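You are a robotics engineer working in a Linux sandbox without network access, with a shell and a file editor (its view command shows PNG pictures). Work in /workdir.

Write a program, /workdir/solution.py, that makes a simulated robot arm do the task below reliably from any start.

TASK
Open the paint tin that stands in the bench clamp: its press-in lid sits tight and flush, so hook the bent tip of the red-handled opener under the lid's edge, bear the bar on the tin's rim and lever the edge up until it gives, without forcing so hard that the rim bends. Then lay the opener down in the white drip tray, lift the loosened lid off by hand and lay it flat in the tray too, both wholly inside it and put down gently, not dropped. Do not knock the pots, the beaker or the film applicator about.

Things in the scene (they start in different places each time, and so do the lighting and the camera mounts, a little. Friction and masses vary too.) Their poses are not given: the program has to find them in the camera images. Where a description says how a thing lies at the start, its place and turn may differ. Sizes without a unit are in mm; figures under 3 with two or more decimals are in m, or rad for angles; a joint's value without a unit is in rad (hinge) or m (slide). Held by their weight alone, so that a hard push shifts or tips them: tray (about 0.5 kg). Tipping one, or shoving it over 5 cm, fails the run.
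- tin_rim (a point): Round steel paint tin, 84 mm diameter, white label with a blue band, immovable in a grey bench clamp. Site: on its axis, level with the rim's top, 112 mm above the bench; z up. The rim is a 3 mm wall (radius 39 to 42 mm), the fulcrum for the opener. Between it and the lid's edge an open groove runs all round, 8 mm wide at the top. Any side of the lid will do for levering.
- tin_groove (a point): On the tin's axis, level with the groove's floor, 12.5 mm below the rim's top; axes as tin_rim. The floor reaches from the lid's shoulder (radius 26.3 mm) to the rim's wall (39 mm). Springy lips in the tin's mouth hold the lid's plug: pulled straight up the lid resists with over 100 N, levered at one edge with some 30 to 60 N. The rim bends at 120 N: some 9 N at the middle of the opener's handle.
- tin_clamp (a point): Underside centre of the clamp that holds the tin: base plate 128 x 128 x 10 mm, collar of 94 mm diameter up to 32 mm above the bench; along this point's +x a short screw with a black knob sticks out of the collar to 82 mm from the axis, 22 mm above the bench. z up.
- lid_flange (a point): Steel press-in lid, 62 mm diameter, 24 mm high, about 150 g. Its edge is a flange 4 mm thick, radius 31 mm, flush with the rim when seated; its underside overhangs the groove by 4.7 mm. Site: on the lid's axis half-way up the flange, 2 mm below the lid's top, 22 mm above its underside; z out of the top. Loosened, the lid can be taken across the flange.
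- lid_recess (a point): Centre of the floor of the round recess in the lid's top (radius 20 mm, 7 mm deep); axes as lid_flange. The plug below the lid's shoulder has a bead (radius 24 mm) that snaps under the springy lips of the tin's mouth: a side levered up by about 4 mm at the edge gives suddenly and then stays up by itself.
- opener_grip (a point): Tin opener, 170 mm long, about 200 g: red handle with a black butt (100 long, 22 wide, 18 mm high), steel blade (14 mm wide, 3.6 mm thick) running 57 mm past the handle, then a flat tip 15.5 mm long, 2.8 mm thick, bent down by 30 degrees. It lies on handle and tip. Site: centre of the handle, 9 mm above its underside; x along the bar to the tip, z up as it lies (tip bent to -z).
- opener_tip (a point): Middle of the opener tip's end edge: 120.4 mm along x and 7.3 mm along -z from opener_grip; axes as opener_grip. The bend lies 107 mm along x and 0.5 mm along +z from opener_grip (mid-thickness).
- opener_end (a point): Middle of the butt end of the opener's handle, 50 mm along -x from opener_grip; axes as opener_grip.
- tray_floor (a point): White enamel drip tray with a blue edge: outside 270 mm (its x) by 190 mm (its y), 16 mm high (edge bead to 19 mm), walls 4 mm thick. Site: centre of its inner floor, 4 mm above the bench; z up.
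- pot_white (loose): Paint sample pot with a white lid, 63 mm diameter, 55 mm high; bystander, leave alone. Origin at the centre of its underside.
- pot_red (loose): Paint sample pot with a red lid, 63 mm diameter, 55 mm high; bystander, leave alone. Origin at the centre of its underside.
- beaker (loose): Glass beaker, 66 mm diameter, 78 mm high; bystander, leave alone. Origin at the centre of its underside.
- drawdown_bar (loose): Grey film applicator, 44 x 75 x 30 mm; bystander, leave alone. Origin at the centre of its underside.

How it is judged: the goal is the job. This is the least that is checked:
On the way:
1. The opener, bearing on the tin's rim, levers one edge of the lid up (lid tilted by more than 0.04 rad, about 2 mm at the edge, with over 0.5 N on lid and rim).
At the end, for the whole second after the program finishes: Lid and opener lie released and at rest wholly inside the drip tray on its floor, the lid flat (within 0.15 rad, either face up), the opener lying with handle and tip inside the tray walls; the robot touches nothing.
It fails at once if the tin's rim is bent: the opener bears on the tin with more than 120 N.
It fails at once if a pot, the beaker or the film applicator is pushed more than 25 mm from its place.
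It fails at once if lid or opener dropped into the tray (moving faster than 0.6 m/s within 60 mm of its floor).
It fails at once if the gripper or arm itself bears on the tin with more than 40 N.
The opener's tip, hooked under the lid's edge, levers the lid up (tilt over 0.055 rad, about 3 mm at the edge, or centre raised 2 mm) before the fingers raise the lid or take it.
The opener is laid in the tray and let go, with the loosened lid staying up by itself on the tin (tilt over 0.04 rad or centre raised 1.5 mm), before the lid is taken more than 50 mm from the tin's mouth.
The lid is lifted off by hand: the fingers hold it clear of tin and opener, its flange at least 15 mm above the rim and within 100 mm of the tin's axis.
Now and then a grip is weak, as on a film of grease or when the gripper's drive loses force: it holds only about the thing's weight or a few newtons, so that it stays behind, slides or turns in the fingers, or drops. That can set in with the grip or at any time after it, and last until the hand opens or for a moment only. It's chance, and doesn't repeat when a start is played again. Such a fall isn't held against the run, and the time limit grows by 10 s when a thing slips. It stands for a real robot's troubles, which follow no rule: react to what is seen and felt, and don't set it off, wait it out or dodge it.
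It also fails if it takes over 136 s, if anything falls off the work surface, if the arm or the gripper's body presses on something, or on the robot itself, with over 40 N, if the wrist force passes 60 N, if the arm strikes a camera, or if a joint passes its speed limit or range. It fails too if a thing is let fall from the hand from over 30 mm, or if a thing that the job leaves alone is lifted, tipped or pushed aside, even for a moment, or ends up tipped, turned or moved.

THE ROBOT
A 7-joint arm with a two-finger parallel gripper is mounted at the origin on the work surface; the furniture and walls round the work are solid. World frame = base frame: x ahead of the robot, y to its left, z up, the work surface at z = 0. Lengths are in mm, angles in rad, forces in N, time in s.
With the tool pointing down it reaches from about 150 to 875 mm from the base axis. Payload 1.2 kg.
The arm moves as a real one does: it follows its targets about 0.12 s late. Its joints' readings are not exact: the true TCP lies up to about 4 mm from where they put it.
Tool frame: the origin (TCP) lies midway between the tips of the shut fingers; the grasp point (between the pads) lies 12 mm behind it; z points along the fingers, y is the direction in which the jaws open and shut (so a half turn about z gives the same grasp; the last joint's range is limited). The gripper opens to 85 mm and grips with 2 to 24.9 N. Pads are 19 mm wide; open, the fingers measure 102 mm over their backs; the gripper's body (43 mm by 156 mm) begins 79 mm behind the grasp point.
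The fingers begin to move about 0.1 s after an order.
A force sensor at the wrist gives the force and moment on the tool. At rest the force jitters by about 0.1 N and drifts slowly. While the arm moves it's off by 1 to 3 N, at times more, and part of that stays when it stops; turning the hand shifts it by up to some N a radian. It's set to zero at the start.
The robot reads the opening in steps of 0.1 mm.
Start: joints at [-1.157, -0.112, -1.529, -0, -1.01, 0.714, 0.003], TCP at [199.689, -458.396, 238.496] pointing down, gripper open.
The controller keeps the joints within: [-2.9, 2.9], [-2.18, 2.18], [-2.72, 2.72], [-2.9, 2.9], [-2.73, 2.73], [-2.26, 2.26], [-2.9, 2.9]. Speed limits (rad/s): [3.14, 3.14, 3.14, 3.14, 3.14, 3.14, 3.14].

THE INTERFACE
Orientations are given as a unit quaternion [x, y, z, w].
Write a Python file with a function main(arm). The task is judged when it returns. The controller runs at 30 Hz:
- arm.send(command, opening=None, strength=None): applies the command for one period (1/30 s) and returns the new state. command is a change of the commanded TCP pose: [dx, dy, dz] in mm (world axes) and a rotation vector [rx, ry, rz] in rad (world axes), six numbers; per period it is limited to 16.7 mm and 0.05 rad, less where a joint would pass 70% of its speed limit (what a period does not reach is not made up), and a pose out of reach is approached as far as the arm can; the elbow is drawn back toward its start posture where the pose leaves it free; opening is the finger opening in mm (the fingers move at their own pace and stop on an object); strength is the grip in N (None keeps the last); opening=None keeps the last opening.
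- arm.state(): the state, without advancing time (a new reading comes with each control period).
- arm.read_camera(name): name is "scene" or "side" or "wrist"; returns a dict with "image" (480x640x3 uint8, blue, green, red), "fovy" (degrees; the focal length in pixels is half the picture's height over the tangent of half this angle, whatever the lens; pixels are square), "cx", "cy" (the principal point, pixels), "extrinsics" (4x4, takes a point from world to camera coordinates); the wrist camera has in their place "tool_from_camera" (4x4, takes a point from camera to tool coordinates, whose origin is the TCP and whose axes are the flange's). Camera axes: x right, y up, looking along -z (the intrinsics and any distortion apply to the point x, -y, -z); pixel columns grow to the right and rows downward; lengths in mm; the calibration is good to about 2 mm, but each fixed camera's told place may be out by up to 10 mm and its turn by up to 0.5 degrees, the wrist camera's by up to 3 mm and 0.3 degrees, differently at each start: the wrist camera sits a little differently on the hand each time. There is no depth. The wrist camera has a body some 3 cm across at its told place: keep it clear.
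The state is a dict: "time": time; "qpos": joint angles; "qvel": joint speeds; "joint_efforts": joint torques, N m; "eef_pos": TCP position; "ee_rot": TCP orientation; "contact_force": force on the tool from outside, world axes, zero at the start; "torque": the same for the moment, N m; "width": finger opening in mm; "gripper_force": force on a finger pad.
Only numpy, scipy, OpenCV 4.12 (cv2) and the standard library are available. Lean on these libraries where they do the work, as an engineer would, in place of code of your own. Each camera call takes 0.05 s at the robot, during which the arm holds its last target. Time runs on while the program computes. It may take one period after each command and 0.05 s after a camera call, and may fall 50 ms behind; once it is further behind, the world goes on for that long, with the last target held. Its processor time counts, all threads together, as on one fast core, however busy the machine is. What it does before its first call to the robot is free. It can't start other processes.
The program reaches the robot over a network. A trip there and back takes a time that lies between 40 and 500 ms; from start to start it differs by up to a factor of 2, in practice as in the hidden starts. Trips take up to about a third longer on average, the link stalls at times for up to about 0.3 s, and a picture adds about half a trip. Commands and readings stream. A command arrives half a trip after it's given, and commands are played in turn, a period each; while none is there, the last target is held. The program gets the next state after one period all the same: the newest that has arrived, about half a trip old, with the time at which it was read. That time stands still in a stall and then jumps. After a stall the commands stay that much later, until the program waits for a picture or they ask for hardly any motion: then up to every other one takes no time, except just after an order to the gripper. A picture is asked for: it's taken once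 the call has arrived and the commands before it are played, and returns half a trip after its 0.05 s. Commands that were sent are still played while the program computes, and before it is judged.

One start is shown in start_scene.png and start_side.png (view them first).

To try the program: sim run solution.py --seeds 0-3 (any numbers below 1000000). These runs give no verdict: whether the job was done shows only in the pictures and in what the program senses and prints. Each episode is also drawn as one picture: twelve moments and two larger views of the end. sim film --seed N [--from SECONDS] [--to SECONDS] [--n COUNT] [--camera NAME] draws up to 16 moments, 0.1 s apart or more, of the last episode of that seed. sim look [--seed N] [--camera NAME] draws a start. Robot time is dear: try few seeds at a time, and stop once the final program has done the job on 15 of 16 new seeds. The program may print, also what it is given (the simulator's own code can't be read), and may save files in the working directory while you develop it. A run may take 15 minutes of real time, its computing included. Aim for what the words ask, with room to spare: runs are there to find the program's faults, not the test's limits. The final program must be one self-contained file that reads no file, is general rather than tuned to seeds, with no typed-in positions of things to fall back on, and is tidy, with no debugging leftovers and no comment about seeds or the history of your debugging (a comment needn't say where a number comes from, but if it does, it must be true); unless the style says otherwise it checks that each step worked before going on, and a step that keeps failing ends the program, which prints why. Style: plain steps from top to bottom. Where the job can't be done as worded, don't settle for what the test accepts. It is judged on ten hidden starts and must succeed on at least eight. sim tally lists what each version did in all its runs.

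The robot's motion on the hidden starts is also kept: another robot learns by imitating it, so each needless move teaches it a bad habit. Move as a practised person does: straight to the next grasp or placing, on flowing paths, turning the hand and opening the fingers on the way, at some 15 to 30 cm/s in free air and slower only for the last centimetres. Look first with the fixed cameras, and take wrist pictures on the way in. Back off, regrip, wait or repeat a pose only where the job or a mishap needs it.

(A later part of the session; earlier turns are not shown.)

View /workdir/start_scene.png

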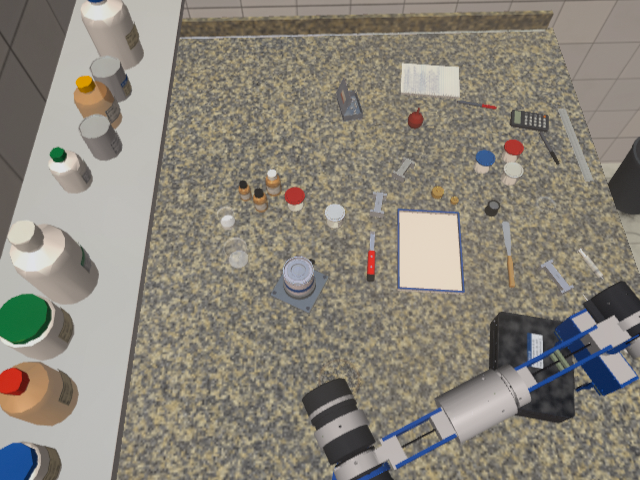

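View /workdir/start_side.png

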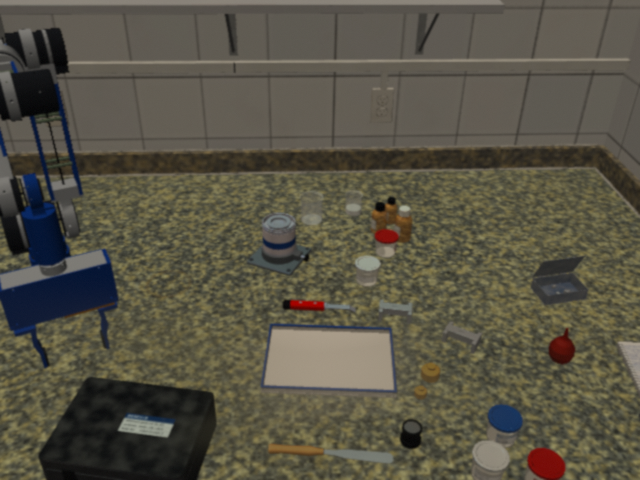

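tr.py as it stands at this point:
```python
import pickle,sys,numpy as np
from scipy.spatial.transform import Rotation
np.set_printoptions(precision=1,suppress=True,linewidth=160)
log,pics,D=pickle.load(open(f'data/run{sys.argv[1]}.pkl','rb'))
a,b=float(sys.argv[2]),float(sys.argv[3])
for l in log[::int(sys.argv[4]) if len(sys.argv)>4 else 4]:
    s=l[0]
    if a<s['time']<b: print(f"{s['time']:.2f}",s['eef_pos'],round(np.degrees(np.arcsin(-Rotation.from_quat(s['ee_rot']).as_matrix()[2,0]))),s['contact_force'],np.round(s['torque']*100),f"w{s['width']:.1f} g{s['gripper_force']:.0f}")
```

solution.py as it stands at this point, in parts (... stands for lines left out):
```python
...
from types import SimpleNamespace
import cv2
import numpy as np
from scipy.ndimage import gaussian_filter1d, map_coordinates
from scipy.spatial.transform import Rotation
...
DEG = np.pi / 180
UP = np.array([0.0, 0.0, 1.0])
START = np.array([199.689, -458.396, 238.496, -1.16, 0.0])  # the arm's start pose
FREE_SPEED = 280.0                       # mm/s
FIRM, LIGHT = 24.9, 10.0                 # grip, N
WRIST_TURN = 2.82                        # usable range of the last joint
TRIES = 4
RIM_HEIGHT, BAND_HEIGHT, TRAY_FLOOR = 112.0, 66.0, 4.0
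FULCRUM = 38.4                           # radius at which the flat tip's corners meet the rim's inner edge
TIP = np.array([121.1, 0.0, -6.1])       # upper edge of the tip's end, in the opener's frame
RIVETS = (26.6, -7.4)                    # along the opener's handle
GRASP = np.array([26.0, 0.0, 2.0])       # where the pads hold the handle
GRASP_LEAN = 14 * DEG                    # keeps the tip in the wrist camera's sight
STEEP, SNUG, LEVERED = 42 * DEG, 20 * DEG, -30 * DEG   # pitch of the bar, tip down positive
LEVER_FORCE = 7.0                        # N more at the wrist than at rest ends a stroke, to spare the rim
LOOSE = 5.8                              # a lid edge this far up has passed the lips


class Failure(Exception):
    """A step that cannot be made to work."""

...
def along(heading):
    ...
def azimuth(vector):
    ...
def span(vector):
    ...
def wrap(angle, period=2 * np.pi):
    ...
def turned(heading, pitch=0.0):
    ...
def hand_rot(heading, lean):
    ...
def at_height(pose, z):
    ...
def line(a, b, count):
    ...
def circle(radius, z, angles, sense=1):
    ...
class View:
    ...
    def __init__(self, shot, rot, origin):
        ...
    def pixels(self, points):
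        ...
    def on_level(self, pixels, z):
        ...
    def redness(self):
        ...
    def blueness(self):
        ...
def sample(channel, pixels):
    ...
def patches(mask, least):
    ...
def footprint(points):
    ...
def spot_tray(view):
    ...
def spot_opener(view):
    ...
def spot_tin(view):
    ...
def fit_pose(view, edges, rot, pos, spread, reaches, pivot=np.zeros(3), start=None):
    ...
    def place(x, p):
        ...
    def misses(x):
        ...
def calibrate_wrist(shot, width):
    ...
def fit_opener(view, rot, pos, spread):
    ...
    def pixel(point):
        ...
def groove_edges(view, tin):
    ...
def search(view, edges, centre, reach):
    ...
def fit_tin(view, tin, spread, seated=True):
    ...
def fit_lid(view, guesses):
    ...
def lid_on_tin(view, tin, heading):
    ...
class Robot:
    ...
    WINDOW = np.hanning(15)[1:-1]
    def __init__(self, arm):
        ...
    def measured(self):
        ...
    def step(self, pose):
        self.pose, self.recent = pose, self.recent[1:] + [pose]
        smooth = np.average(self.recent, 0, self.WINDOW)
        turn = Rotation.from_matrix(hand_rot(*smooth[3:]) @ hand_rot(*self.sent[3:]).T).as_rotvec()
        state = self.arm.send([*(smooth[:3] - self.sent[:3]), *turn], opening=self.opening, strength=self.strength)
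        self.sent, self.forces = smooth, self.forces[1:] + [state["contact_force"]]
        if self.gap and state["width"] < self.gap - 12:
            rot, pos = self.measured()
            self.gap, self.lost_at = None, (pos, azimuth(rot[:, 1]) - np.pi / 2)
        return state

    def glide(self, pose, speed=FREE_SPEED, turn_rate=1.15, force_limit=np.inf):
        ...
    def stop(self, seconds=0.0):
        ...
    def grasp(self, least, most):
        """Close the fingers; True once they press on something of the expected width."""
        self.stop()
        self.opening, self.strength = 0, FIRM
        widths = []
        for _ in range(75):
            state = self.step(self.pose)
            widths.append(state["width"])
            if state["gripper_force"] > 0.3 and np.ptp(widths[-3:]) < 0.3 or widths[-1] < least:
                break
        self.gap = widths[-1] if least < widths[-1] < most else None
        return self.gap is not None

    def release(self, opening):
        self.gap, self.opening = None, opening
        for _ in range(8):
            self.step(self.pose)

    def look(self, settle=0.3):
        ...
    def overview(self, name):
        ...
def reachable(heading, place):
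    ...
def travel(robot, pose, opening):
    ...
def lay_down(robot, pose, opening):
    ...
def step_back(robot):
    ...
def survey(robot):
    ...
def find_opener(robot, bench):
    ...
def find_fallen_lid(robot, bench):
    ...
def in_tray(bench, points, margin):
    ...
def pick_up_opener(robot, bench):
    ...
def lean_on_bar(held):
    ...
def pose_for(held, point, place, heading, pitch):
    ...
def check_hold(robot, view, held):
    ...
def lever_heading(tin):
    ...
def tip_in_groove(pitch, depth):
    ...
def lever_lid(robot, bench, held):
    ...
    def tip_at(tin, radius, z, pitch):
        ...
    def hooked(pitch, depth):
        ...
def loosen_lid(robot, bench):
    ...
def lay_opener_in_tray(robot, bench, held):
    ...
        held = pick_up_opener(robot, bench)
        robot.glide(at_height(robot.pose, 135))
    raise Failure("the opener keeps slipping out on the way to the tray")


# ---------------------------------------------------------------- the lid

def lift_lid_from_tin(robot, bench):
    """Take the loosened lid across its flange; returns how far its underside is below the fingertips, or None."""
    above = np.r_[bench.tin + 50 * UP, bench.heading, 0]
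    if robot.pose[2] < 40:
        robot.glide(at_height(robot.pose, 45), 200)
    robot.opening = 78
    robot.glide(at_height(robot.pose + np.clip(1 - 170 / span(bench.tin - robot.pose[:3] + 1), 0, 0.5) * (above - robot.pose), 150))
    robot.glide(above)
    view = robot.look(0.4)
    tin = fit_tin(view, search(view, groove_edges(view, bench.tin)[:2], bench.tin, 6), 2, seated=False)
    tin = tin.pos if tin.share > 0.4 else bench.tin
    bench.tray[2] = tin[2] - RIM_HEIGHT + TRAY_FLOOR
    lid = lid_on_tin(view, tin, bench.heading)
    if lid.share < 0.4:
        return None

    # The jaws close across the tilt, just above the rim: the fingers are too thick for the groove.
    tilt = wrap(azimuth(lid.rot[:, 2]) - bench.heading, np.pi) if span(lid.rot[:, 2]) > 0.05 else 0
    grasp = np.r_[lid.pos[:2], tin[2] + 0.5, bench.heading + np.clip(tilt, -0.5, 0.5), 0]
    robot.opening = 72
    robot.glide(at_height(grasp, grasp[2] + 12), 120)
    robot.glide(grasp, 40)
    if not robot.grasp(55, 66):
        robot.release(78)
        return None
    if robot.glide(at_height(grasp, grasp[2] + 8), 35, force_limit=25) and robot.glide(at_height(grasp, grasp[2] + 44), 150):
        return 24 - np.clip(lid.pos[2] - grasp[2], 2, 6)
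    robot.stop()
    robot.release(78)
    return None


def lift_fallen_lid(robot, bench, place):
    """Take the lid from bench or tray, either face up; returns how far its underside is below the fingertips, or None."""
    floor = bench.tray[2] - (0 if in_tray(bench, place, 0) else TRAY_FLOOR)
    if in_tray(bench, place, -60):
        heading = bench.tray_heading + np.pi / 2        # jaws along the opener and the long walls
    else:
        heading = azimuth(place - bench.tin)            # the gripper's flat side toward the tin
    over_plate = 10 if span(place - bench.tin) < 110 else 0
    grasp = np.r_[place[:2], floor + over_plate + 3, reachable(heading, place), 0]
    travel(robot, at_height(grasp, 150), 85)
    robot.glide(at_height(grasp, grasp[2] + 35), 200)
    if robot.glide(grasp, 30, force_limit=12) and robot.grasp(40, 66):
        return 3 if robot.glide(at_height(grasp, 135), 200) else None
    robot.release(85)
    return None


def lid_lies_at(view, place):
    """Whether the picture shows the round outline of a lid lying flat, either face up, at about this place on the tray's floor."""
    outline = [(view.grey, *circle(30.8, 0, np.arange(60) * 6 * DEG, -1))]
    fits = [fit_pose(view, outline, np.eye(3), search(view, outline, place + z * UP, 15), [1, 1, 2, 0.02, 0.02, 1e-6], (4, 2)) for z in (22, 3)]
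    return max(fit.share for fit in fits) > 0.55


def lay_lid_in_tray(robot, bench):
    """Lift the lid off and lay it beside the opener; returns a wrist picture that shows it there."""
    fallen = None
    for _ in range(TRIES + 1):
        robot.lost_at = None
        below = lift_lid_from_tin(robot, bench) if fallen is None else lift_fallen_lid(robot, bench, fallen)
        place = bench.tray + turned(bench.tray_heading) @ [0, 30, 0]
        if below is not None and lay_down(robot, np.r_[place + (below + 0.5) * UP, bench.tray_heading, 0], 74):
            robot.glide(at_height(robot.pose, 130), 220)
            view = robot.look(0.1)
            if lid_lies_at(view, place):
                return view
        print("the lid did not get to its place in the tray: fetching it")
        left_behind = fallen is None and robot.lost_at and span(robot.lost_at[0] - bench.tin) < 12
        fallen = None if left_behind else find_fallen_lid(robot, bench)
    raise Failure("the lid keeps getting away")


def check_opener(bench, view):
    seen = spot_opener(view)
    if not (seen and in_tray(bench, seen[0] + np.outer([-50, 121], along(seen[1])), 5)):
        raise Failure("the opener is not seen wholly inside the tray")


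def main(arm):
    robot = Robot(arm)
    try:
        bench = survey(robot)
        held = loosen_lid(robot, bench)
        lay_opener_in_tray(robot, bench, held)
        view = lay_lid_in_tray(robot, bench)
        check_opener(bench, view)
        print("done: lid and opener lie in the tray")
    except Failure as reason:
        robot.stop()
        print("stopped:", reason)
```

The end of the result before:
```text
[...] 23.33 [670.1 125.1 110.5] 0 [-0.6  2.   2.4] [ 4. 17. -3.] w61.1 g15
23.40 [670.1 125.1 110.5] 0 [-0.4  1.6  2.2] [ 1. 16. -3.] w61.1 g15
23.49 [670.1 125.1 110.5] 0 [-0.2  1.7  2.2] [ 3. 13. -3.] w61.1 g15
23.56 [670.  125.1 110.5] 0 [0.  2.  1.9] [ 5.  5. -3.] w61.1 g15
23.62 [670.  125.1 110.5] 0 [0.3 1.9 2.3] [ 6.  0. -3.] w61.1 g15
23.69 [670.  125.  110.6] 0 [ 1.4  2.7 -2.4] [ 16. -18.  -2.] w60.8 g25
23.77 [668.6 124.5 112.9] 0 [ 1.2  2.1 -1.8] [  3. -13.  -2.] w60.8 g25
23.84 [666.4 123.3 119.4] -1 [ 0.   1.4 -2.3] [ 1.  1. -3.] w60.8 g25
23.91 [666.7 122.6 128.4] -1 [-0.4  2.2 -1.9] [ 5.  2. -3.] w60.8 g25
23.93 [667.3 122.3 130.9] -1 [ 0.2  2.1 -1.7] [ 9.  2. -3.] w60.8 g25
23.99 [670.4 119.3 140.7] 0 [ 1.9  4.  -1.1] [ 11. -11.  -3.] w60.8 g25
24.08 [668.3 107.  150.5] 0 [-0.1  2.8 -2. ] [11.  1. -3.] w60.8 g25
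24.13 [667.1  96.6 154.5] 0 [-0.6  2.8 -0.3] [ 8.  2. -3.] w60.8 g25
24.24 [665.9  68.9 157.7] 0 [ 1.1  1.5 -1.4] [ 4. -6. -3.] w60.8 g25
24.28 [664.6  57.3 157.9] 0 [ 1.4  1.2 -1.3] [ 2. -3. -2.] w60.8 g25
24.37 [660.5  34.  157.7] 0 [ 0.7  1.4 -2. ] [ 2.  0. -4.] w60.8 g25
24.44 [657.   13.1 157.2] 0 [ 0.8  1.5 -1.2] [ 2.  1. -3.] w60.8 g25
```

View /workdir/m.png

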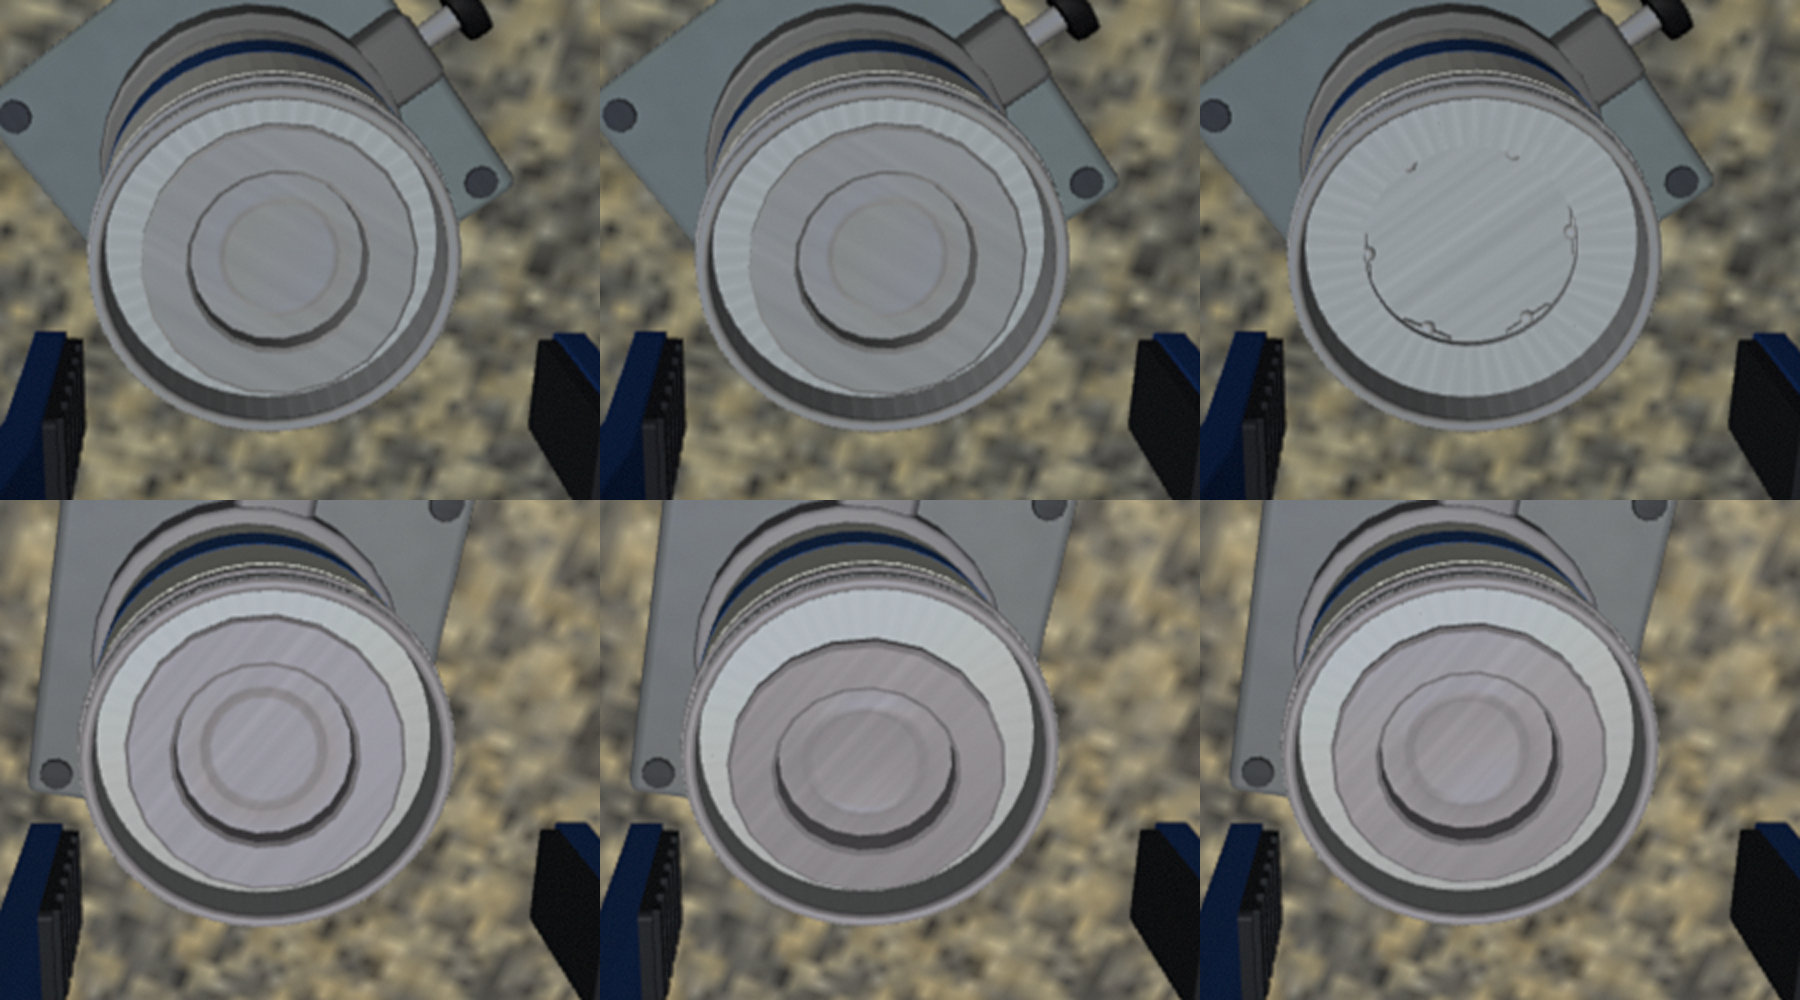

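```bash
cd /workdir; sim film --seed 3 --from 24.0 --to 25.1 --n 12 --camera wrist; python3 tr.py 8 24.8 25.15 1;  python3 tr.py 7 34.4 34.7 1; python3 tr.py 6 23.5 23.9 1; python3 tr.py 5 26.4 26.9 1
```

```text
picture: /workdir/pics/part_0_3.png
24.82 [623.  229.7 111. ] 0 [-1.1 -0.1  1.8] [-0.  9. -1.] w60.8 g27
24.86 [623.  229.7 111. ] 0 [-1.   0.2  1.7] [3. 8. 0.] w60.8 g27
24.92 [623.  229.7 111. ] 0 [-0.8  0.3  1.9] [ 9.  2. -0.] w60.8 g27
24.95 [623.  229.7 111. ] 0 [-0.7  0.4  0.8] [10.  3. -0.] w60.8 g27
24.98 [623.  229.7 111.2] 0 [0.1 0.9 1.4] [ 10. -15.   0.] w60.5 g21
25.01 [623.1 229.1 112. ] 0 [-1.2 -0.4  9.3] [-70. -79.   0.] w57.8 g16
25.02 [623.5 227.3 112.9] 0 [ 0.8 -0.3  0.3] [-15. -26.   0.] w53.4 g1
25.06 [624.5 224.5 115. ] 0 [ 1.9 -3.5  0.3] [-96. -51.   0.] w44.7 g3
25.09 [625.8 221.3 117.7] 0 [ 1.7 -1.3 -0.6] [-17. -26.   0.] w36.0 g1
25.12 [626.1 218.9 120.9] 0 [ 2.2 -6.3  0.8] [-123.  -68.    1.] w27.4 g4
34.42 [672.3 155.2 110.6] 0 [0.7 5.7 1.3] [104. -17.   4.] w60.1 g27
34.46 [672.3 155.2 110.6] 0 [1.1 5.7 1. ] [104. -20.   5.] w60.1 g27
34.47 [672.3 155.2 110.6] 0 [1.2 5.9 0.9] [105. -22.   5.] w60.1 g27
34.47 [672.3 155.2 110.6] 0 [1.2 5.9 0.9] [105. -22.   5.] w60.1 g27
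34.47 [672.3 155.2 110.6] 0 [1.2 5.9 0.9] [105. -22.   5.] w60.1 g27
34.53 [672.3 155.2 110.6] 0 [1.7 5.9 1.6] [105. -30.   7.] w60.0 g26
34.57 [670.9 158.  111.4] 0 [-2.6 13.5  4.9] [257.   9.  -1.] w51.5 g7
34.60 [670.7 161.8 112. ] 0 [-1.7 16.6  4.2] [307.  18.   0.] w42.9 g8
34.63 [671.4 165.5 113.2] 0 [-2.6 20.6  4.8] [381.  42.   1.] w34.2 g10
34.67 [672.1 168.8 115.3] 0 [-1.9 21.9  7.7] [412.  49.  -2.] w25.5 g11
23.52 [670.1 125.1 110.5] 0 [-0.2  1.9  2.3] [ 3.  8. -3.] w61.1 g15
23.56 [670.  125.1 110.5] 0 [0.  2.  1.9] [ 5.  5. -3.] w61.1 g15
23.59 [670.  125.1 110.5] 0 [0.2 2.  2.1] [ 5.  0. -2.] w61.1 g15
23.62 [670.  125.1 110.5] 0 [0.3 1.9 2.3] [ 6.  0. -3.] w61.1 g15
23.66 [670.  125.1 110.5] 0 [0.2 2.  0.9] [11.  2. -3.] w61.1 g15
23.69 [670.  125.  110.6] 0 [ 1.4  2.7 -2.4] [ 16. -18.  -2.] w60.8 g25
23.73 [669.7 125.  111.1] 0 [ 1.4  2.8 -3. ] [ 22. -24.   2.] w60.8 g25
23.77 [668.6 124.5 112.9] 0 [ 1.2  2.1 -1.8] [  3. -13.  -2.] w60.8 g25
23.80 [667.5 123.9 115.2] -1 [ 0.4  1.1 -2.2] [-2. -2. -3.] w60.8 g25
23.84 [666.4 123.3 119.4] -1 [ 0.   1.4 -2.3] [ 1.  1. -3.] w60.8 g25
23.88 [666.  122.9 123.7] -1 [-0.3  2.3 -2.1] [ 3.  5. -3.] w60.8 g25
26.43 [601.6 264.1 110.8] 0 [-2.6 -1.4  2.1] [ 5. 15. -1.] w60.9 g25
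26.48 [601.6 264.1 110.7] 0 [-2.6 -1.3  2.4] [ 9. 14. -2.] w60.9 g25
26.51 [601.6 264.1 110.7] 0 [-2.5 -1.1  2.6] [10. 14. -2.] w60.9 g25
26.54 [601.6 264.1 110.7] 0 [-2.5 -0.9  2.1] [11. 14. -1.] w60.9 g25
26.63 [601.5 264.1 111. ] 0 [-1.1  0.1 -2.9] [ 29. -17.  -1.] w60.8 g26
26.67 [601.2 263.9 111.6] 0 [-0.8  0.  -2.7] [ 23. -15.  -1.] w60.8 g26
26.69 [600.7 263.5 112.3] 0 [-1.5 -0.6 -2.6] [ 12. -12.  -2.] w60.8 g26
26.73 [600.4 263.  113.4] 0 [-1.7 -1.7 -1.6] [ 2. -5. -3.] w60.8 g26
26.76 [600.  262.4 114.7] 0 [-1.9 -2.3 -2.4] [-3.  0. -2.] w60.8 g26
26.79 [599.5 261.9 116.4] -1 [-2.9 -1.8 -2.3] [-6.  7. -2.] w60.8 g26
26.82 [599.1 261.4 118.6] -1 [-3.1 -2.2 -2.2] [-6.  9. -3.] w60.8 g26
26.86 [599.1 261.1 121.4] -1 [-3.2 -1.8 -2. ] [-6.  9. -3.] w60.8 g26
26.89 [599.3 260.9 124.7] -1 [-2.6 -1.3 -2.2] [-6. 10. -3.] w60.8 g26
```

View /workdir/pics/part_0_3.png

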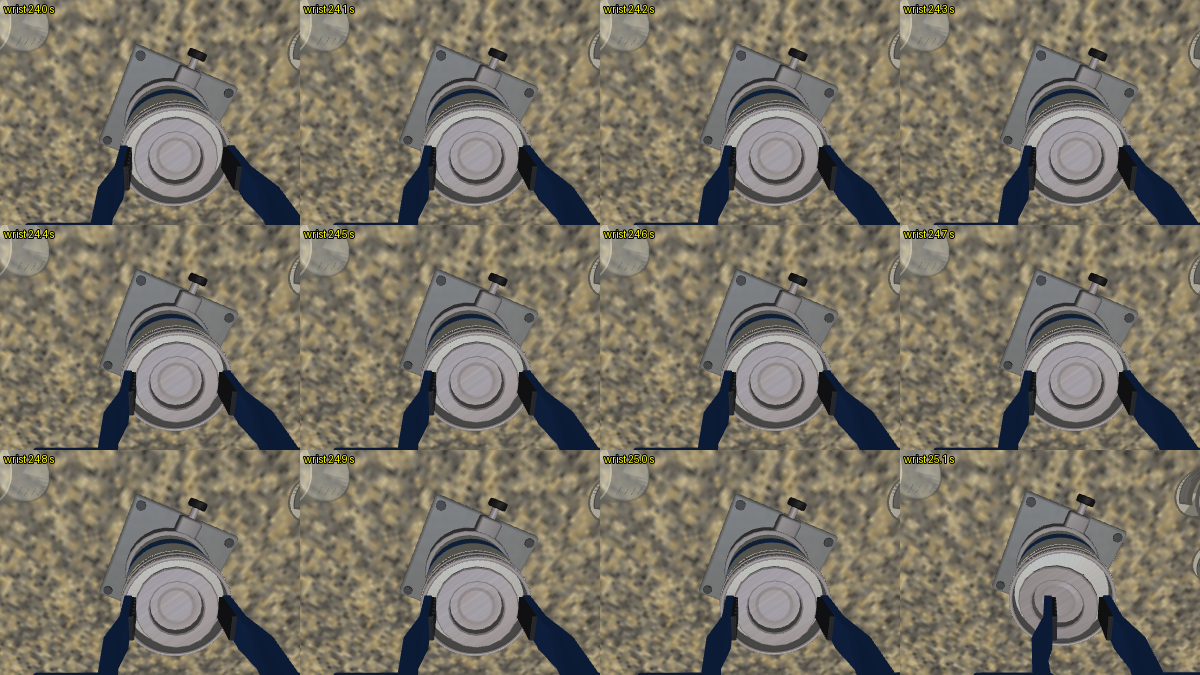

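```bash
cd /workdir; python3 - <<'E'
s=open('solution.py').read()
s=s.replace('state["width"] < self.gap - 12:','state["width"] < max(self.gap - 12, self.gap / 2):')
a=s.index("        widths = []\n");b=s.index("    def release")
s=s[:a]+'''        widths = {}
        for _ in range(75):
            state = self.step(self.pose)
            width = widths[state["time"]] = state["width"]
            if width < least:
                break
            if width < most and state["gripper_force"] > 0.3 and np.ptp(list(widths.values())[-3:]) < 0.4:
                self.gap = width
                break
        return self.gap is not None

'''+s[b:]
a=s.index("def lift_lid_from_tin");b=s.index("def lift_fallen_lid")
s=s[:a]+'''def look_at_tin(robot, bench):
    """Come over the levered side of the tin; returns the lid's pose, or None if it is not in the tin's mouth."""
    above = np.r_[bench.tin - 22 * along(bench.heading) + 45 * UP, bench.heading - np.pi / 2, 0]
    if robot.pose[2] < 120:
        robot.glide(at_height(robot.pose, max(robot.pose[2], 45)), 200)
    robot.opening = PINCH_OPENING
    share = 1 - 170 / max(span(bench.tin - robot.pose[:3]), 170)
    robot.glide(at_height(robot.pose + min(share, 0.5) * (above - robot.pose), 150))
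    robot.glide(above)
    view = robot.look(0.4)
    tin = fit_tin(view, search(view, groove_edges(view, bench.tin)[:2], bench.tin, 6), 2, seated=False)
    if tin.share > 0.4:
        bench.tin = tin.pos
    lid = lid_on_tin(view, bench.tin, bench.heading)
    return lid if lid.share > 0.5 else None


def pinch_lid(robot, bench, lid):
    """Lift the lid by its raised side, one finger in the recess and one outside the flange.

    The fingers are too thick for the groove, and only there does the flange stand well above the rim.
    Returns the way from the fingertips to the middle of the lid's underside (ahead, left, up), or None.
    """
    downhill = azimuth(lid.rot[:, 2]) if span(lid.rot[:, 2]) > 0.04 else bench.heading
    heading = reachable(robot.pose[3] + wrap(downhill - np.pi / 2 - robot.pose[3], np.pi), lid.pos)
    ring = lid.pos - 24.3 * along(downhill) + 24.3 * span(lid.rot[:, 2]) * UP
    grasp = np.r_[ring[:2], bench.tin[2] + RIM_CLEARANCE, heading, 0]
    robot.glide(at_height(grasp, grasp[2] + 16), 110)
    robot.glide(grasp, 40)
    if robot.grasp(8, 17):
        grasp[:2] = robot.measured()[1][:2]     # the tin has drawn the hand into line
        if robot.glide(at_height(grasp, grasp[2] + 10), 35, force_limit=25) and robot.glide(at_height(grasp, grasp[2] + 44), 150):
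            return 24.3 * along(downhill - heading) - (24 - (ring[2] - bench.tin[2])) * UP
    robot.release(PINCH_OPENING)
    robot.glide(at_height(grasp, grasp[2] + 44), 150)
    return None


'''+s[b:]
s=s.replace('''    """Take the lid from bench or tray, either face up; returns how far its underside is below the fingertips, or None."""''','''    """Take the lid across its width from bench or tray, either face up; returns the same as pinch_lid."""''')
s=s.replace("return 3 if robot.glide(at_height(grasp, 135), 200) else None","return -3 * UP if robot.glide(at_height(grasp, 135), 200) else None")
a=s.index("def lay_lid_in_tray");b=s.index("def check_opener")
s=s[:a]+'''def lay_lid_in_tray(robot, bench):
    """Lift the lid off and lay it beside the opener. Returns a wrist picture of it there, or None if it is tight again."""
    place = bench.tray + turned(bench.tray_heading) @ [0, 30, 0]
    heading = bench.tray_heading - np.pi / 2
    on_tin = True
    for _ in range(TRIES + 1):
        lid = look_at_tin(robot, bench) if on_tin else None
        if lid is None:
            fallen = find_fallen_lid(robot, bench)
            if fallen is None and not on_tin:
                on_tin = True
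                continue
            if fallen is None:
                raise Failure("the lid is neither in the tin's mouth nor to be seen on the bench")
            hold = lift_fallen_lid(robot, bench, fallen)
        elif lid.lift < 3.5:
            return None
        else:
            hold = pinch_lid(robot, bench, lid)
        if hold is not None and lay_down(robot, np.r_[place - turned(heading) @ hold + 0.5 * UP, heading, 0], robot.gap + 10):
            robot.glide(at_height(robot.pose, 130), 220)
            view = robot.look(0.1)
            if lid_lies_at(view, place):
                return view
        print("the lid did not get to its place in the tray: fetching it")
        on_tin, robot.lost_at = lid is not None and hold is None, None
    raise Failure("the lid keeps getting away")


'''+s[b:]
s=s.replace('''        held = loosen_lid(robot, bench)
        lay_opener_in_tray(robot, bench, held)
        view = lay_lid_in_tray(robot, bench)
''','''        for _ in range(2):
            held = loosen_lid(robot, bench)
            lay_opener_in_tray(robot, bench, held)
            view = lay_lid_in_tray(robot, bench)
            if view:
                break
            print("the lid has sunk back into the tin")
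        else:
            raise Failure("the lid does not stay up")
''')
s=s.replace("LEVER_FORCE = 7.0","PINCH_OPENING = 22.0\nRIM_CLEARANCE = 1.3                      # of the fingertips over the rim as the camera places it\nLEVER_FORCE = 7.0")
open('solution.py','w').write(s)
E
python3 mk.py; sim run dev.py --seeds 2-3; python3 tr.py 10 23 30.5 2
```

```text
seed 2: ran (81.36 s, 0.05 s of it while the program computed)
  peaks (forces smoothed over 0.04 s; joint_speed as a share of its limit): {'wrist_N': 3.92, 'joint_speed': 0.56}
  printed:
      [3.9] calibrate_wrist [-3.71  1.59  0.5 ]
      [3.9] fit_opener 1.00 [-0.1  -0.58 -0.02] tip [-0.1  -0.73  0.04]
      [5.9] pick_up_opener home [493.22  42.78   3.58   0.65   0.24] shift [  7.92 -13.37  -0.02] q [-0.04 -0.15 -2.06  0.18 -0.79  0.25 -0.76]
      [8.2] fit_opener 1.00 [-1.22 -0.04 -0.85] tip [-1.22  0.28 -0.89]
      [8.2] check_hold True lean 14.0 pads [27.22 -0.03  3.21]
      [8.2] fit_tin 0.92 [-0.43 -0.81 -1.44] r 686.6 z 110.5
      [10.5] fit_tin 1.00 [-0.92  3.38  0.01] r 685.7 z 110.6
      [10.5] fit_opener 0.94 [-0.05 -0.07 -0.58] tip [-0.05 -0.1  -0.67]
      [10.5] check_hold True lean 14.1 pads [27.26  0.06  3.81]
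      [15.0] fit_tin 0.51 [-0.94 -0.26 -0.7 ] r 685.6 z 109.8
      [15.0] lid_on_tin 0.94 lift 9.3 [2.71 0.   5.01] [ 0.13 -0.05  0.99]
    lid edge levered up by 9.3 mm
      [21.3] fit_tin 0.64 [ 0.55 -2.47  3.07] r 685.3 z 113.6
      [21.3] lid_on_tin 0.78 lift 2.9 [ 2.83  1.92 -0.45] [ 0.11 -0.    0.99]
    the lid has sunk back into the tin
      [24.1] fit_opener 0.97 [ 0.22 -0.02  2.72] tip [ 0.23 -0.32  2.8 ]
      [26.1] pick_up_opener home [ 554.09 -216.23    6.32    0.06    0.24] shift [  7.92 -13.37  -0.02] q [-0.45  0.09 -1.83  0.14 -0.72  0.3  -0.57]
      [29.2] fit_opener 1.00 [-0.9  -0.1  -0.23] tip [-0.88  0.38  0.23]
      [29.2] check_hold True lean 13.8 pads [26.91 -0.    2.47]
      [29.2] fit_tin 0.42 [ 0.74 -0.7   2.1 ] r 689.7 z 115.7
      [31.7] fit_tin 0.23 [ 0.46 -2.2   0.42] r 690.1 z 116.1
      [31.7] fit_opener 0.97 [ 0.09 -0.   -0.18] tip [ 0.07 -0.06 -0.66]
      [31.7] check_hold True lean 14.0 pads [26.81  0.02  2.76]
    the opener slipped or the lid did not give: taking a fresh grip
      [36.9] fit_opener 0.94 [ 0.29 -0.19  3.33] tip [ 0.29 -0.32  3.43]
      [39.1] pick_up_opener home [ 553.67 -216.84    6.93    0.06    0.24] shift [  7.92 -13.37  -0.02] q [-0.45  0.09 -1.83  0.14 -0.71  0.3  -0.57]
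      [42.1] fit_opener 1.00 [-0.66 -0.08 -0.65] tip [-0.65  0.44 -0.47]
      [42.1] check_hold True lean 13.9 pads [26.66 -0.02  2.95]
      [42.1] fit_tin 0.49 [ 0.9  -0.74  0.94] r 689.4 z 116.7
      [44.5] fit_tin 0.80 [-1.02  4.74 -1.17] r 688.4 z 115.5
      [44.5] fit_opener 0.99 [ 0.12 -0.03 -0.26] tip [0.13 0.04 0.  ]
      [44.5] check_hold True lean 13.8 pads [26.56  0.    3.16]
      [49.1] fit_tin 0.28 [-1.22 -0.92  0.61] r 688.2 z 117.3
      [49.1] lid_on_tin 0.78 lift 4.9 [0.35 1.9  1.3 ] [ 0.11 -0.02  0.99]
    lid edge levered up by 4.9 mm
    the opener slipped or the lid did not give: taking a fresh grip
      [56.6] fit_opener 0.94 [0.27 0.01 3.33] tip [ 0.28 -0.37  3.42]
      [58.6] pick_up_opener home [ 553.8  -216.71    6.93    0.06    0.24] shift [  7.92 -13.37  -0.02] q [-0.45  0.09 -1.83  0.14 -0.71  0.3  -0.57]
    the opener slipped or the lid did not give: taking a fresh grip
      [61.6] fit_opener 0.92 [ 0.57 -0.28  3.15] tip [ 0.57 -0.77  3.23]
      [63.6] pick_up_opener home [ 545.91 -214.42    6.75    0.06    0.24] shift [  7.92 -13.37  -0.02] q [-0.46  0.07 -1.85  0.14 -0.72  0.29 -0.58]
      [66.8] fit_opener 1.00 [-0.43 -0.03 -0.56] tip [-0.41  0.25 -0.19]
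      [66.8] check_hold True lean 13.8 pads [26.44 -0.02  2.82]
      [66.8] fit_tin 0.49 [-0.91  0.54  5.54] r 690.3 z 122.2
      [69.0] fit_tin 0.81 [-0.33  2.7  -2.08] r 690.0 z 120.1
      [69.0] fit_opener 1.00 [ 0.12 -0.02 -0.16] tip [ 0.12 -0.01 -0.27]
      [69.0] check_hold True lean 13.9 pads [26.31  0.01  3.01]
      [73.6] fit_tin 0.28 [-1.54 -2.29 -0.38] r 688.8 z 121.8
      [73.6] lid_on_tin 0.49 lift 7.7 [0.88 1.4  2.02] [0.16 0.09 0.98]
    lid edge levered up by 7.7 mm
    the opener slipped or the lid did not give: taking a fresh grip
    stopped: the lid does not give
    saved run 10
seed 3: ran (30.74 s, 0.07 s of it while the program computed)
  peaks (forces smoothed over 0.04 s; joint_speed as a share of its limit): {'wrist_N': 3.8, 'joint_speed': 0.67}
  printed:
      [3.9] calibrate_wrist [-1.47  0.98  1.63]
      [3.9] fit_opener 1.00 [-0.22 -0.37 -0.51] tip [-0.22 -0.4  -0.5 ]
      [5.9] pick_up_opener home [470.59   0.07   3.09   1.14   0.24] shift [-0.13  0.15 -0.51] q [-0.2  -0.1  -2.02  0.26 -0.85  0.34 -1.43]
      [8.5] fit_opener 0.99 [-0.22 -0.08 -0.35] tip [-0.23  0.12 -0.66]
      [8.5] check_hold True lean 14.2 pads [26.21  0.05  2.77]
      [8.5] fit_tin 0.92 [ 1.29 -1.25 -0.44] r 661.7 z 111.0
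      [10.8] fit_tin 1.00 [-0.78  4.1   0.19] r 660.9 z 111.2
      [10.8] fit_opener 0.96 [ 0.16 -0.01 -0.12] tip [ 0.17 -0.05  0.05]
      [10.8] check_hold True lean 14.1 pads [26.05  0.07  2.86]
      [15.4] fit_tin 0.94 [-0.09  1.4   0.2 ] r 661.6 z 111.2
      [15.4] lid_on_tin 0.93 lift 7.9 [1.83 0.86 3.57] [0.14 0.03 0.99]
    lid edge levered up by 7.9 mm
      [22.3] fit_tin 0.99 [-0.04 -1.12 -0.89] r 660.7 z 110.2
      [22.3] lid_on_tin 0.76 lift 6.6 [2.84 0.94 2.45] [0.12 0.05 0.99]
      [29.2] lid_lies_at True
    done: lid and opener lie in the tray
    saved run 9
seed 2 drawn, picture: /workdir/pics/film_14_2.png
seed 3 drawn, picture: /workdir/pics/film_14_3.png
2 run
23.02 [566.5 -86.5 137.2] 9 [-0.5  0.2  0.9] [ 5.  7. -0.] w84.6 g0
23.08 [ 560.1 -104.   135.7] 9 [-0.1  0.8 -0.9] [4. 7. 1.] w84.6 g0
23.15 [ 554.  -121.6  134.3] 10 [-0.3 -0.1  1. ] [4. 8. 1.] w84.6 g0
23.24 [ 545.5 -145.7  132.3] 11 [ 0.1 -0.3 -0.4] [ 3. 10.  1.] w84.6 g0
23.31 [ 539.7 -162.5  131. ] 11 [0.3 0.4 0.5] [2. 9. 1.] w84.6 g0
23.38 [ 533.8 -178.9  129.5] 12 [-0.   1.5  0.5] [ 2. 10.  0.] w84.6 g0
23.44 [ 527.9 -195.5  128.2] 13 [0.2 0.6 0.8] [ 2. 10.  0.] w84.6 g0
24.19 [ 519.4 -220.2  125.3] 14 [0.1 0.3 0.4] [ 1. 11.  0.] w84.6 g0
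24.27 [ 519.5 -219.9  125.2] 14 [0.1 0.4 0.3] [-0. 12. -0.] w84.6 g0
24.34 [ 519.6 -219.8  125.2] 14 [-0.1  0.3  0.3] [ 1. 12. -0.] w84.6 g0
24.43 [ 519.6 -219.7  125.2] 14 [-0.2  0.4  0.4] [ 1. 12. -0.] w84.6 g0
24.49 [ 519.7 -219.6  125.2] 14 [0.1 0.3 0.4] [ 0. 11.  0.] w84.6 g0
24.58 [ 519.7 -219.6  125.2] 14 [0.  0.2 0.3] [ 0. 12.  0.] w84.6 g0
24.65 [ 519.7 -219.6  125.2] 14 [-0.1  0.2  0.3] [ 1. 12.  1.] w84.6 g0
24.66 [ 519.7 -219.6  125.2] 14 [-0.   0.3  0.4] [ 0. 11.  0.] w84.6 g0
24.71 [ 519.7 -219.6  125.2] 14 [-0.4  0.3  0.4] [ 1. 11.  0.] w84.6 g0
24.77 [ 519.8 -219.6  125.1] 14 [-0.   0.5  0.4] [ 1. 12.  0.] w83.7 g0
24.81 [ 520.  -219.6  125. ] 14 [-0.2  0.5  0.3] [ 1. 12. -0.] w81.1 g0
24.87 [ 520.9 -219.9  123.8] 14 [-0.3  0.3  0.7] [ 1. 13. -0.] w74.7 g0
24.93 [ 523.1 -219.8  120. ] 14 [-0.5  0.9  0.5] [ 1. 12.  0.] w66.3 g0
25.06 [ 530.7 -219.1  103.5] 14 [-0.8  0.5  0.3] [ 0. 12. -0.] w50.2 g0
25.06 [ 530.7 -219.1  103.5] 14 [-0.8  0.5  0.3] [ 0. 12. -0.] w50.2 g0
25.15 [ 538. -218.   86.] 14 [-0.   1.2 -0.8] [ 0. 12.  0.] w40.4 g0
25.22 [ 543.4 -217.3   72.8] 14 [ 0.1  0.8 -0.1] [ 1. 11.  0.] w38.5 g0
25.38 [ 552.8 -214.1   42.7] 14 [-0.4 -0.1 -0.3] [ 0. 10. -0.] w38.0 g0
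25.44 [ 553.6 -212.    35.1] 14 [-0.5  0.5 -0.9] [ 0. 15.  2.] w38.0 g0
25.51 [ 555.5 -211.8   29.4] 14 [-0.2  0.3  0.7] [-0. 10. -0.] w38.0 g0
25.58 [ 555.2 -214.    22.2] 14 [0.2 0.5 0.5] [ 1. 10. -0.] w38.0 g0
25.65 [ 554.4 -214.6   16.1] 14 [-0.1  0.9  0.3] [ 2. 12.  1.] w38.0 g0
25.70 [ 553.9 -215.7   12.5] 14 [-0.9 -0.2  0.3] [-5. 15. -1.] w38.0 g0
25.70 [ 553.9 -215.7   12.5] 14 [-0.9 -0.2  0.3] [-5. 15. -1.] w38.0 g0
25.73 [ 553.8 -216.    10.7] 14 [-0.3  0.8  0.2] [ 2. 10.  0.] w38.0 g0
25.80 [ 553.6 -216.8    8.2] 14 [-0.3  0.5  0.2] [ 0. 12. -0.] w38.0 g0
25.98 [ 553.4 -218.7    6.7] 14 [-0.1  0.1  0.1] [-2. 13. -0.] w34.4 g0
26.03 [ 553.6 -218.2    6.7] 14 [0.  0.5 0.3] [ 1. 11.  0.] w29.0 g0
26.10 [ 553.9 -217.7    6.7] 14 [ 0.2  0.1 -1.7] [ 1. 21.  0.] w21.8 g25
26.15 [ 553.9 -217.6    6.7] 14 [ 0.   0.3 -0.2] [-0. 14. -1.] w21.8 g25
26.16 [ 553.9 -217.6    6.7] 14 [-0.2  0.2  0.1] [-0. 12.  0.] w21.8 g25
26.23 [ 553.9 -217.6    6.7] 14 [-0.2  0.3  0.6] [ 1. 13.  0.] w21.8 g25
26.29 [ 553.9 -217.6    6.7] 14 [-0.2  0.4  0.8] [ 1. 12.  1.] w21.8 g25
26.37 [ 553.9 -217.6    6.7] 14 [-0.5  0.1  0.7] [-1. 15. -0.] w21.8 g25
26.37 [ 553.9 -217.6    6.7] 14 [-0.5  0.1  0.7] [-1. 15. -0.] w21.8 g25
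26.57 [ 554.2 -217.2    6.7] 14 [-0.6 -0.8  1. ] [-9. 16. -2.] w21.8 g25
26.60 [ 554.2 -217.1    6.7] 14 [-0.6 -0.5  1.1] [-10.  16.  -2.] w21.8 g25
26.65 [ 554.3 -217.     6.7] 14 [-0.6 -0.6  1.3] [-9. 16. -2.] w21.8 g25
26.72 [ 554.4 -216.9    6.7] 14 [-0.7 -0.7  1.3] [-10.  16.  -2.] w21.8 g25
26.80 [ 554.5 -216.7    6.7] 14 [-0.7 -0.5  1.3] [-11.  16.  -2.] w21.8 g25
26.87 [ 554.5 -216.6    6.7] 14 [-0.3 -0.8  1.1] [-12.  11.  -2.] w21.8 g25
26.98 [ 551.2 -214.3    7. ] 14 [-0.3 -0.5 -2.9] [-5.  6. -1.] w21.8 g25
27.04 [ 546.6 -211.5   10.9] 13 [-1.4  1.4 -4.1] [ 6. 38.  2.] w21.8 g25
27.05 [ 546.5 -211.4   11.8] 13 [-1.2  1.4 -4.3] [ 5. 38.  2.] w21.8 g25
27.11 [ 547.9 -212.    21.9] 13 [-0.5  0.7 -4.1] [-1. 28.  0.] w21.8 g25
27.18 [ 551.1 -212.9   37.7] 14 [ 0.4 -0.4 -2.7] [-10.  19.  -2.] w21.8 g25
27.29 [ 553.3 -204.5   63.6] 14 [ 0.  -0.5 -2.7] [-10.  21.  -3.] w21.8 g25
27.37 [ 552.8 -192.    76.5] 14 [-0.9  0.9 -2.3] [-8. 20. -1.] w21.8 g25
27.43 [ 552.3 -177.7   87.2] 14 [-2.   0.3 -2.3] [-2. 28.  0.] w21.8 g25
27.52 [ 553.3 -159.   100.9] 14 [ 0.6  0.5 -2.6] [-3. 19. -0.] w21.8 g25
27.58 [ 552.7 -143.   110.7] 14 [-0.3 -0.2 -3. ] [-2. 22. -0.] w21.8 g25
27.64 [ 551.9 -128.9  118.6] 14 [-0.1 -0.  -2.8] [-1. 22. -0.] w21.8 g25
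27.66 [ 551.6 -124.9  120.8] 14 [-0.6 -0.4 -2.4] [-1. 22.  0.] w21.8 g25
27.73 [ 550.4 -108.7  128.8] 14 [ 0.2  1.  -1.7] [-1. 22.  0.] w21.8 g25
27.79 [549.3 -92.2 135.7] 14 [ 0.2 -0.3 -2.3] [-3. 25.  1.] w21.8 g25
27.89 [549.3 -66.7 144. ] 14 [-0.   0.1 -1.1] [-4. 19. -0.] w21.8 g25
27.98 [548.  -44.2 146.6] 14 [ 0.2  0.5 -1.9] [-3. 22. -1.] w21.8 g25
28.04 [546.3 -25.6 146.7] 14 [-0.3 -0.9 -2.5] [-4. 25.  0.] w21.8 g25
28.10 [545.4  -8.8 146.7] 14 [-0.5  0.3 -1.6] [-5. 23.  0.] w21.8 g25
28.17 [544.4  11.  146.7] 14 [-0.5  0.1 -2.6] [-3. 22.  0.] w21.8 g25
28.23 [543.2  30.1 146.6] 14 [ 0.8 -0.1 -2. ] [-4. 23.  0.] w21.8 g25
28.26 [542.8  37.3 146.6] 14 [ 0.7  0.1 -2.3] [-4. 23.  0.] w21.8 g25
28.32 [541.3  56.4 146.6] 14 [-0.5 -0.7 -1.3] [-3. 20. -0.] w21.8 g25
28.43 [537.7  87.1 145.8] 14 [ 0.4  1.8 -2. ] [11. 23.  5.] w21.8 g25
28.50 [535.5 102.4 144.5] 14 [ 0.1  1.2 -2.5] [-1. 26.  2.] w21.8 g25
29.27 [536.8 120.2 142.2] 14 [-0.1  0.3 -2.5] [-4. 22.  0.] w21.8 g25
29.35 [536.8 120.2 142.2] 14 [-0.3  0.5 -2.1] [-4. 22.  0.] w21.8 g25
29.42 [536.8 120.1 142.2] 14 [-0.3  0.3 -2.2] [-4. 22.  0.] w21.8 g25
29.46 [536.9 120.1 142.2] 14 [-0.3  0.4 -2.3] [-4. 23. -0.] w21.8 g25
29.52 [536.9 120.1 142.2] 14 [-0.4  0.3 -2.2] [-4. 22.  0.] w21.8 g25
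29.62 [536.9 120.1 142.2] 14 [-0.1  0.3 -2.4] [-5. 22.  0.] w21.8 g25
29.68 [536.9 120.  142.2] 14 [-0.4  0.4 -2.5] [-4. 22. -0.] w21.8 g25
29.73 [536.9 120.  142.2] 14 [-0.5  0.4 -2.2] [-4. 22.  0.] w21.8 g25
29.78 [536.9 120.  142.2] 14 [-0.4  0.5 -2.3] [-4. 22.  0.] w21.8 g25
29.85 [536.9 120.  142.3] 14 [-0.6  0.5 -2.5] [-5. 25.  0.] w21.8 g25
29.88 [537.1 120.1 142.6] 14 [-0.7  0.1 -2.7] [-5. 24.  1.] w21.8 g25
29.95 [537.7 120.5 143.5] 13 [-1.1 -0.1 -2.4] [-4. 23.  1.] w21.8 g25
30.02 [538.9 120.6 145.3] 11 [-1.2 -0.4 -2.6] [-6. 22.  0.] w21.8 g25
30.16 [545.2 122.  151.9] 6 [-1.2  0.4 -1.9] [-2.  9.  0.] w21.8 g25
30.18 [546.5 122.3 153.3] 4 [-0.8  1.1 -2.6] [-1.  7.  0.] w21.8 g25
30.24 [549.5 123.  156.3] 2 [-0.   0.8 -2.3] [0. 3. 0.] w21.8 g25
30.31 [552.7 123.8 159.8] -2 [-0.2 -0.1 -2.6] [1. 0. 1.] w21.8 g25
30.40 [558.9 125.2 164.2] -6 [ 0.7  0.5 -2.8] [  4. -17.   0.] w21.8 g25
30.47 [561.4 125.8 167.6] -9 [-0.5 -0.2 -2.6] [  3. -11.   0.] w21.8 g25
```

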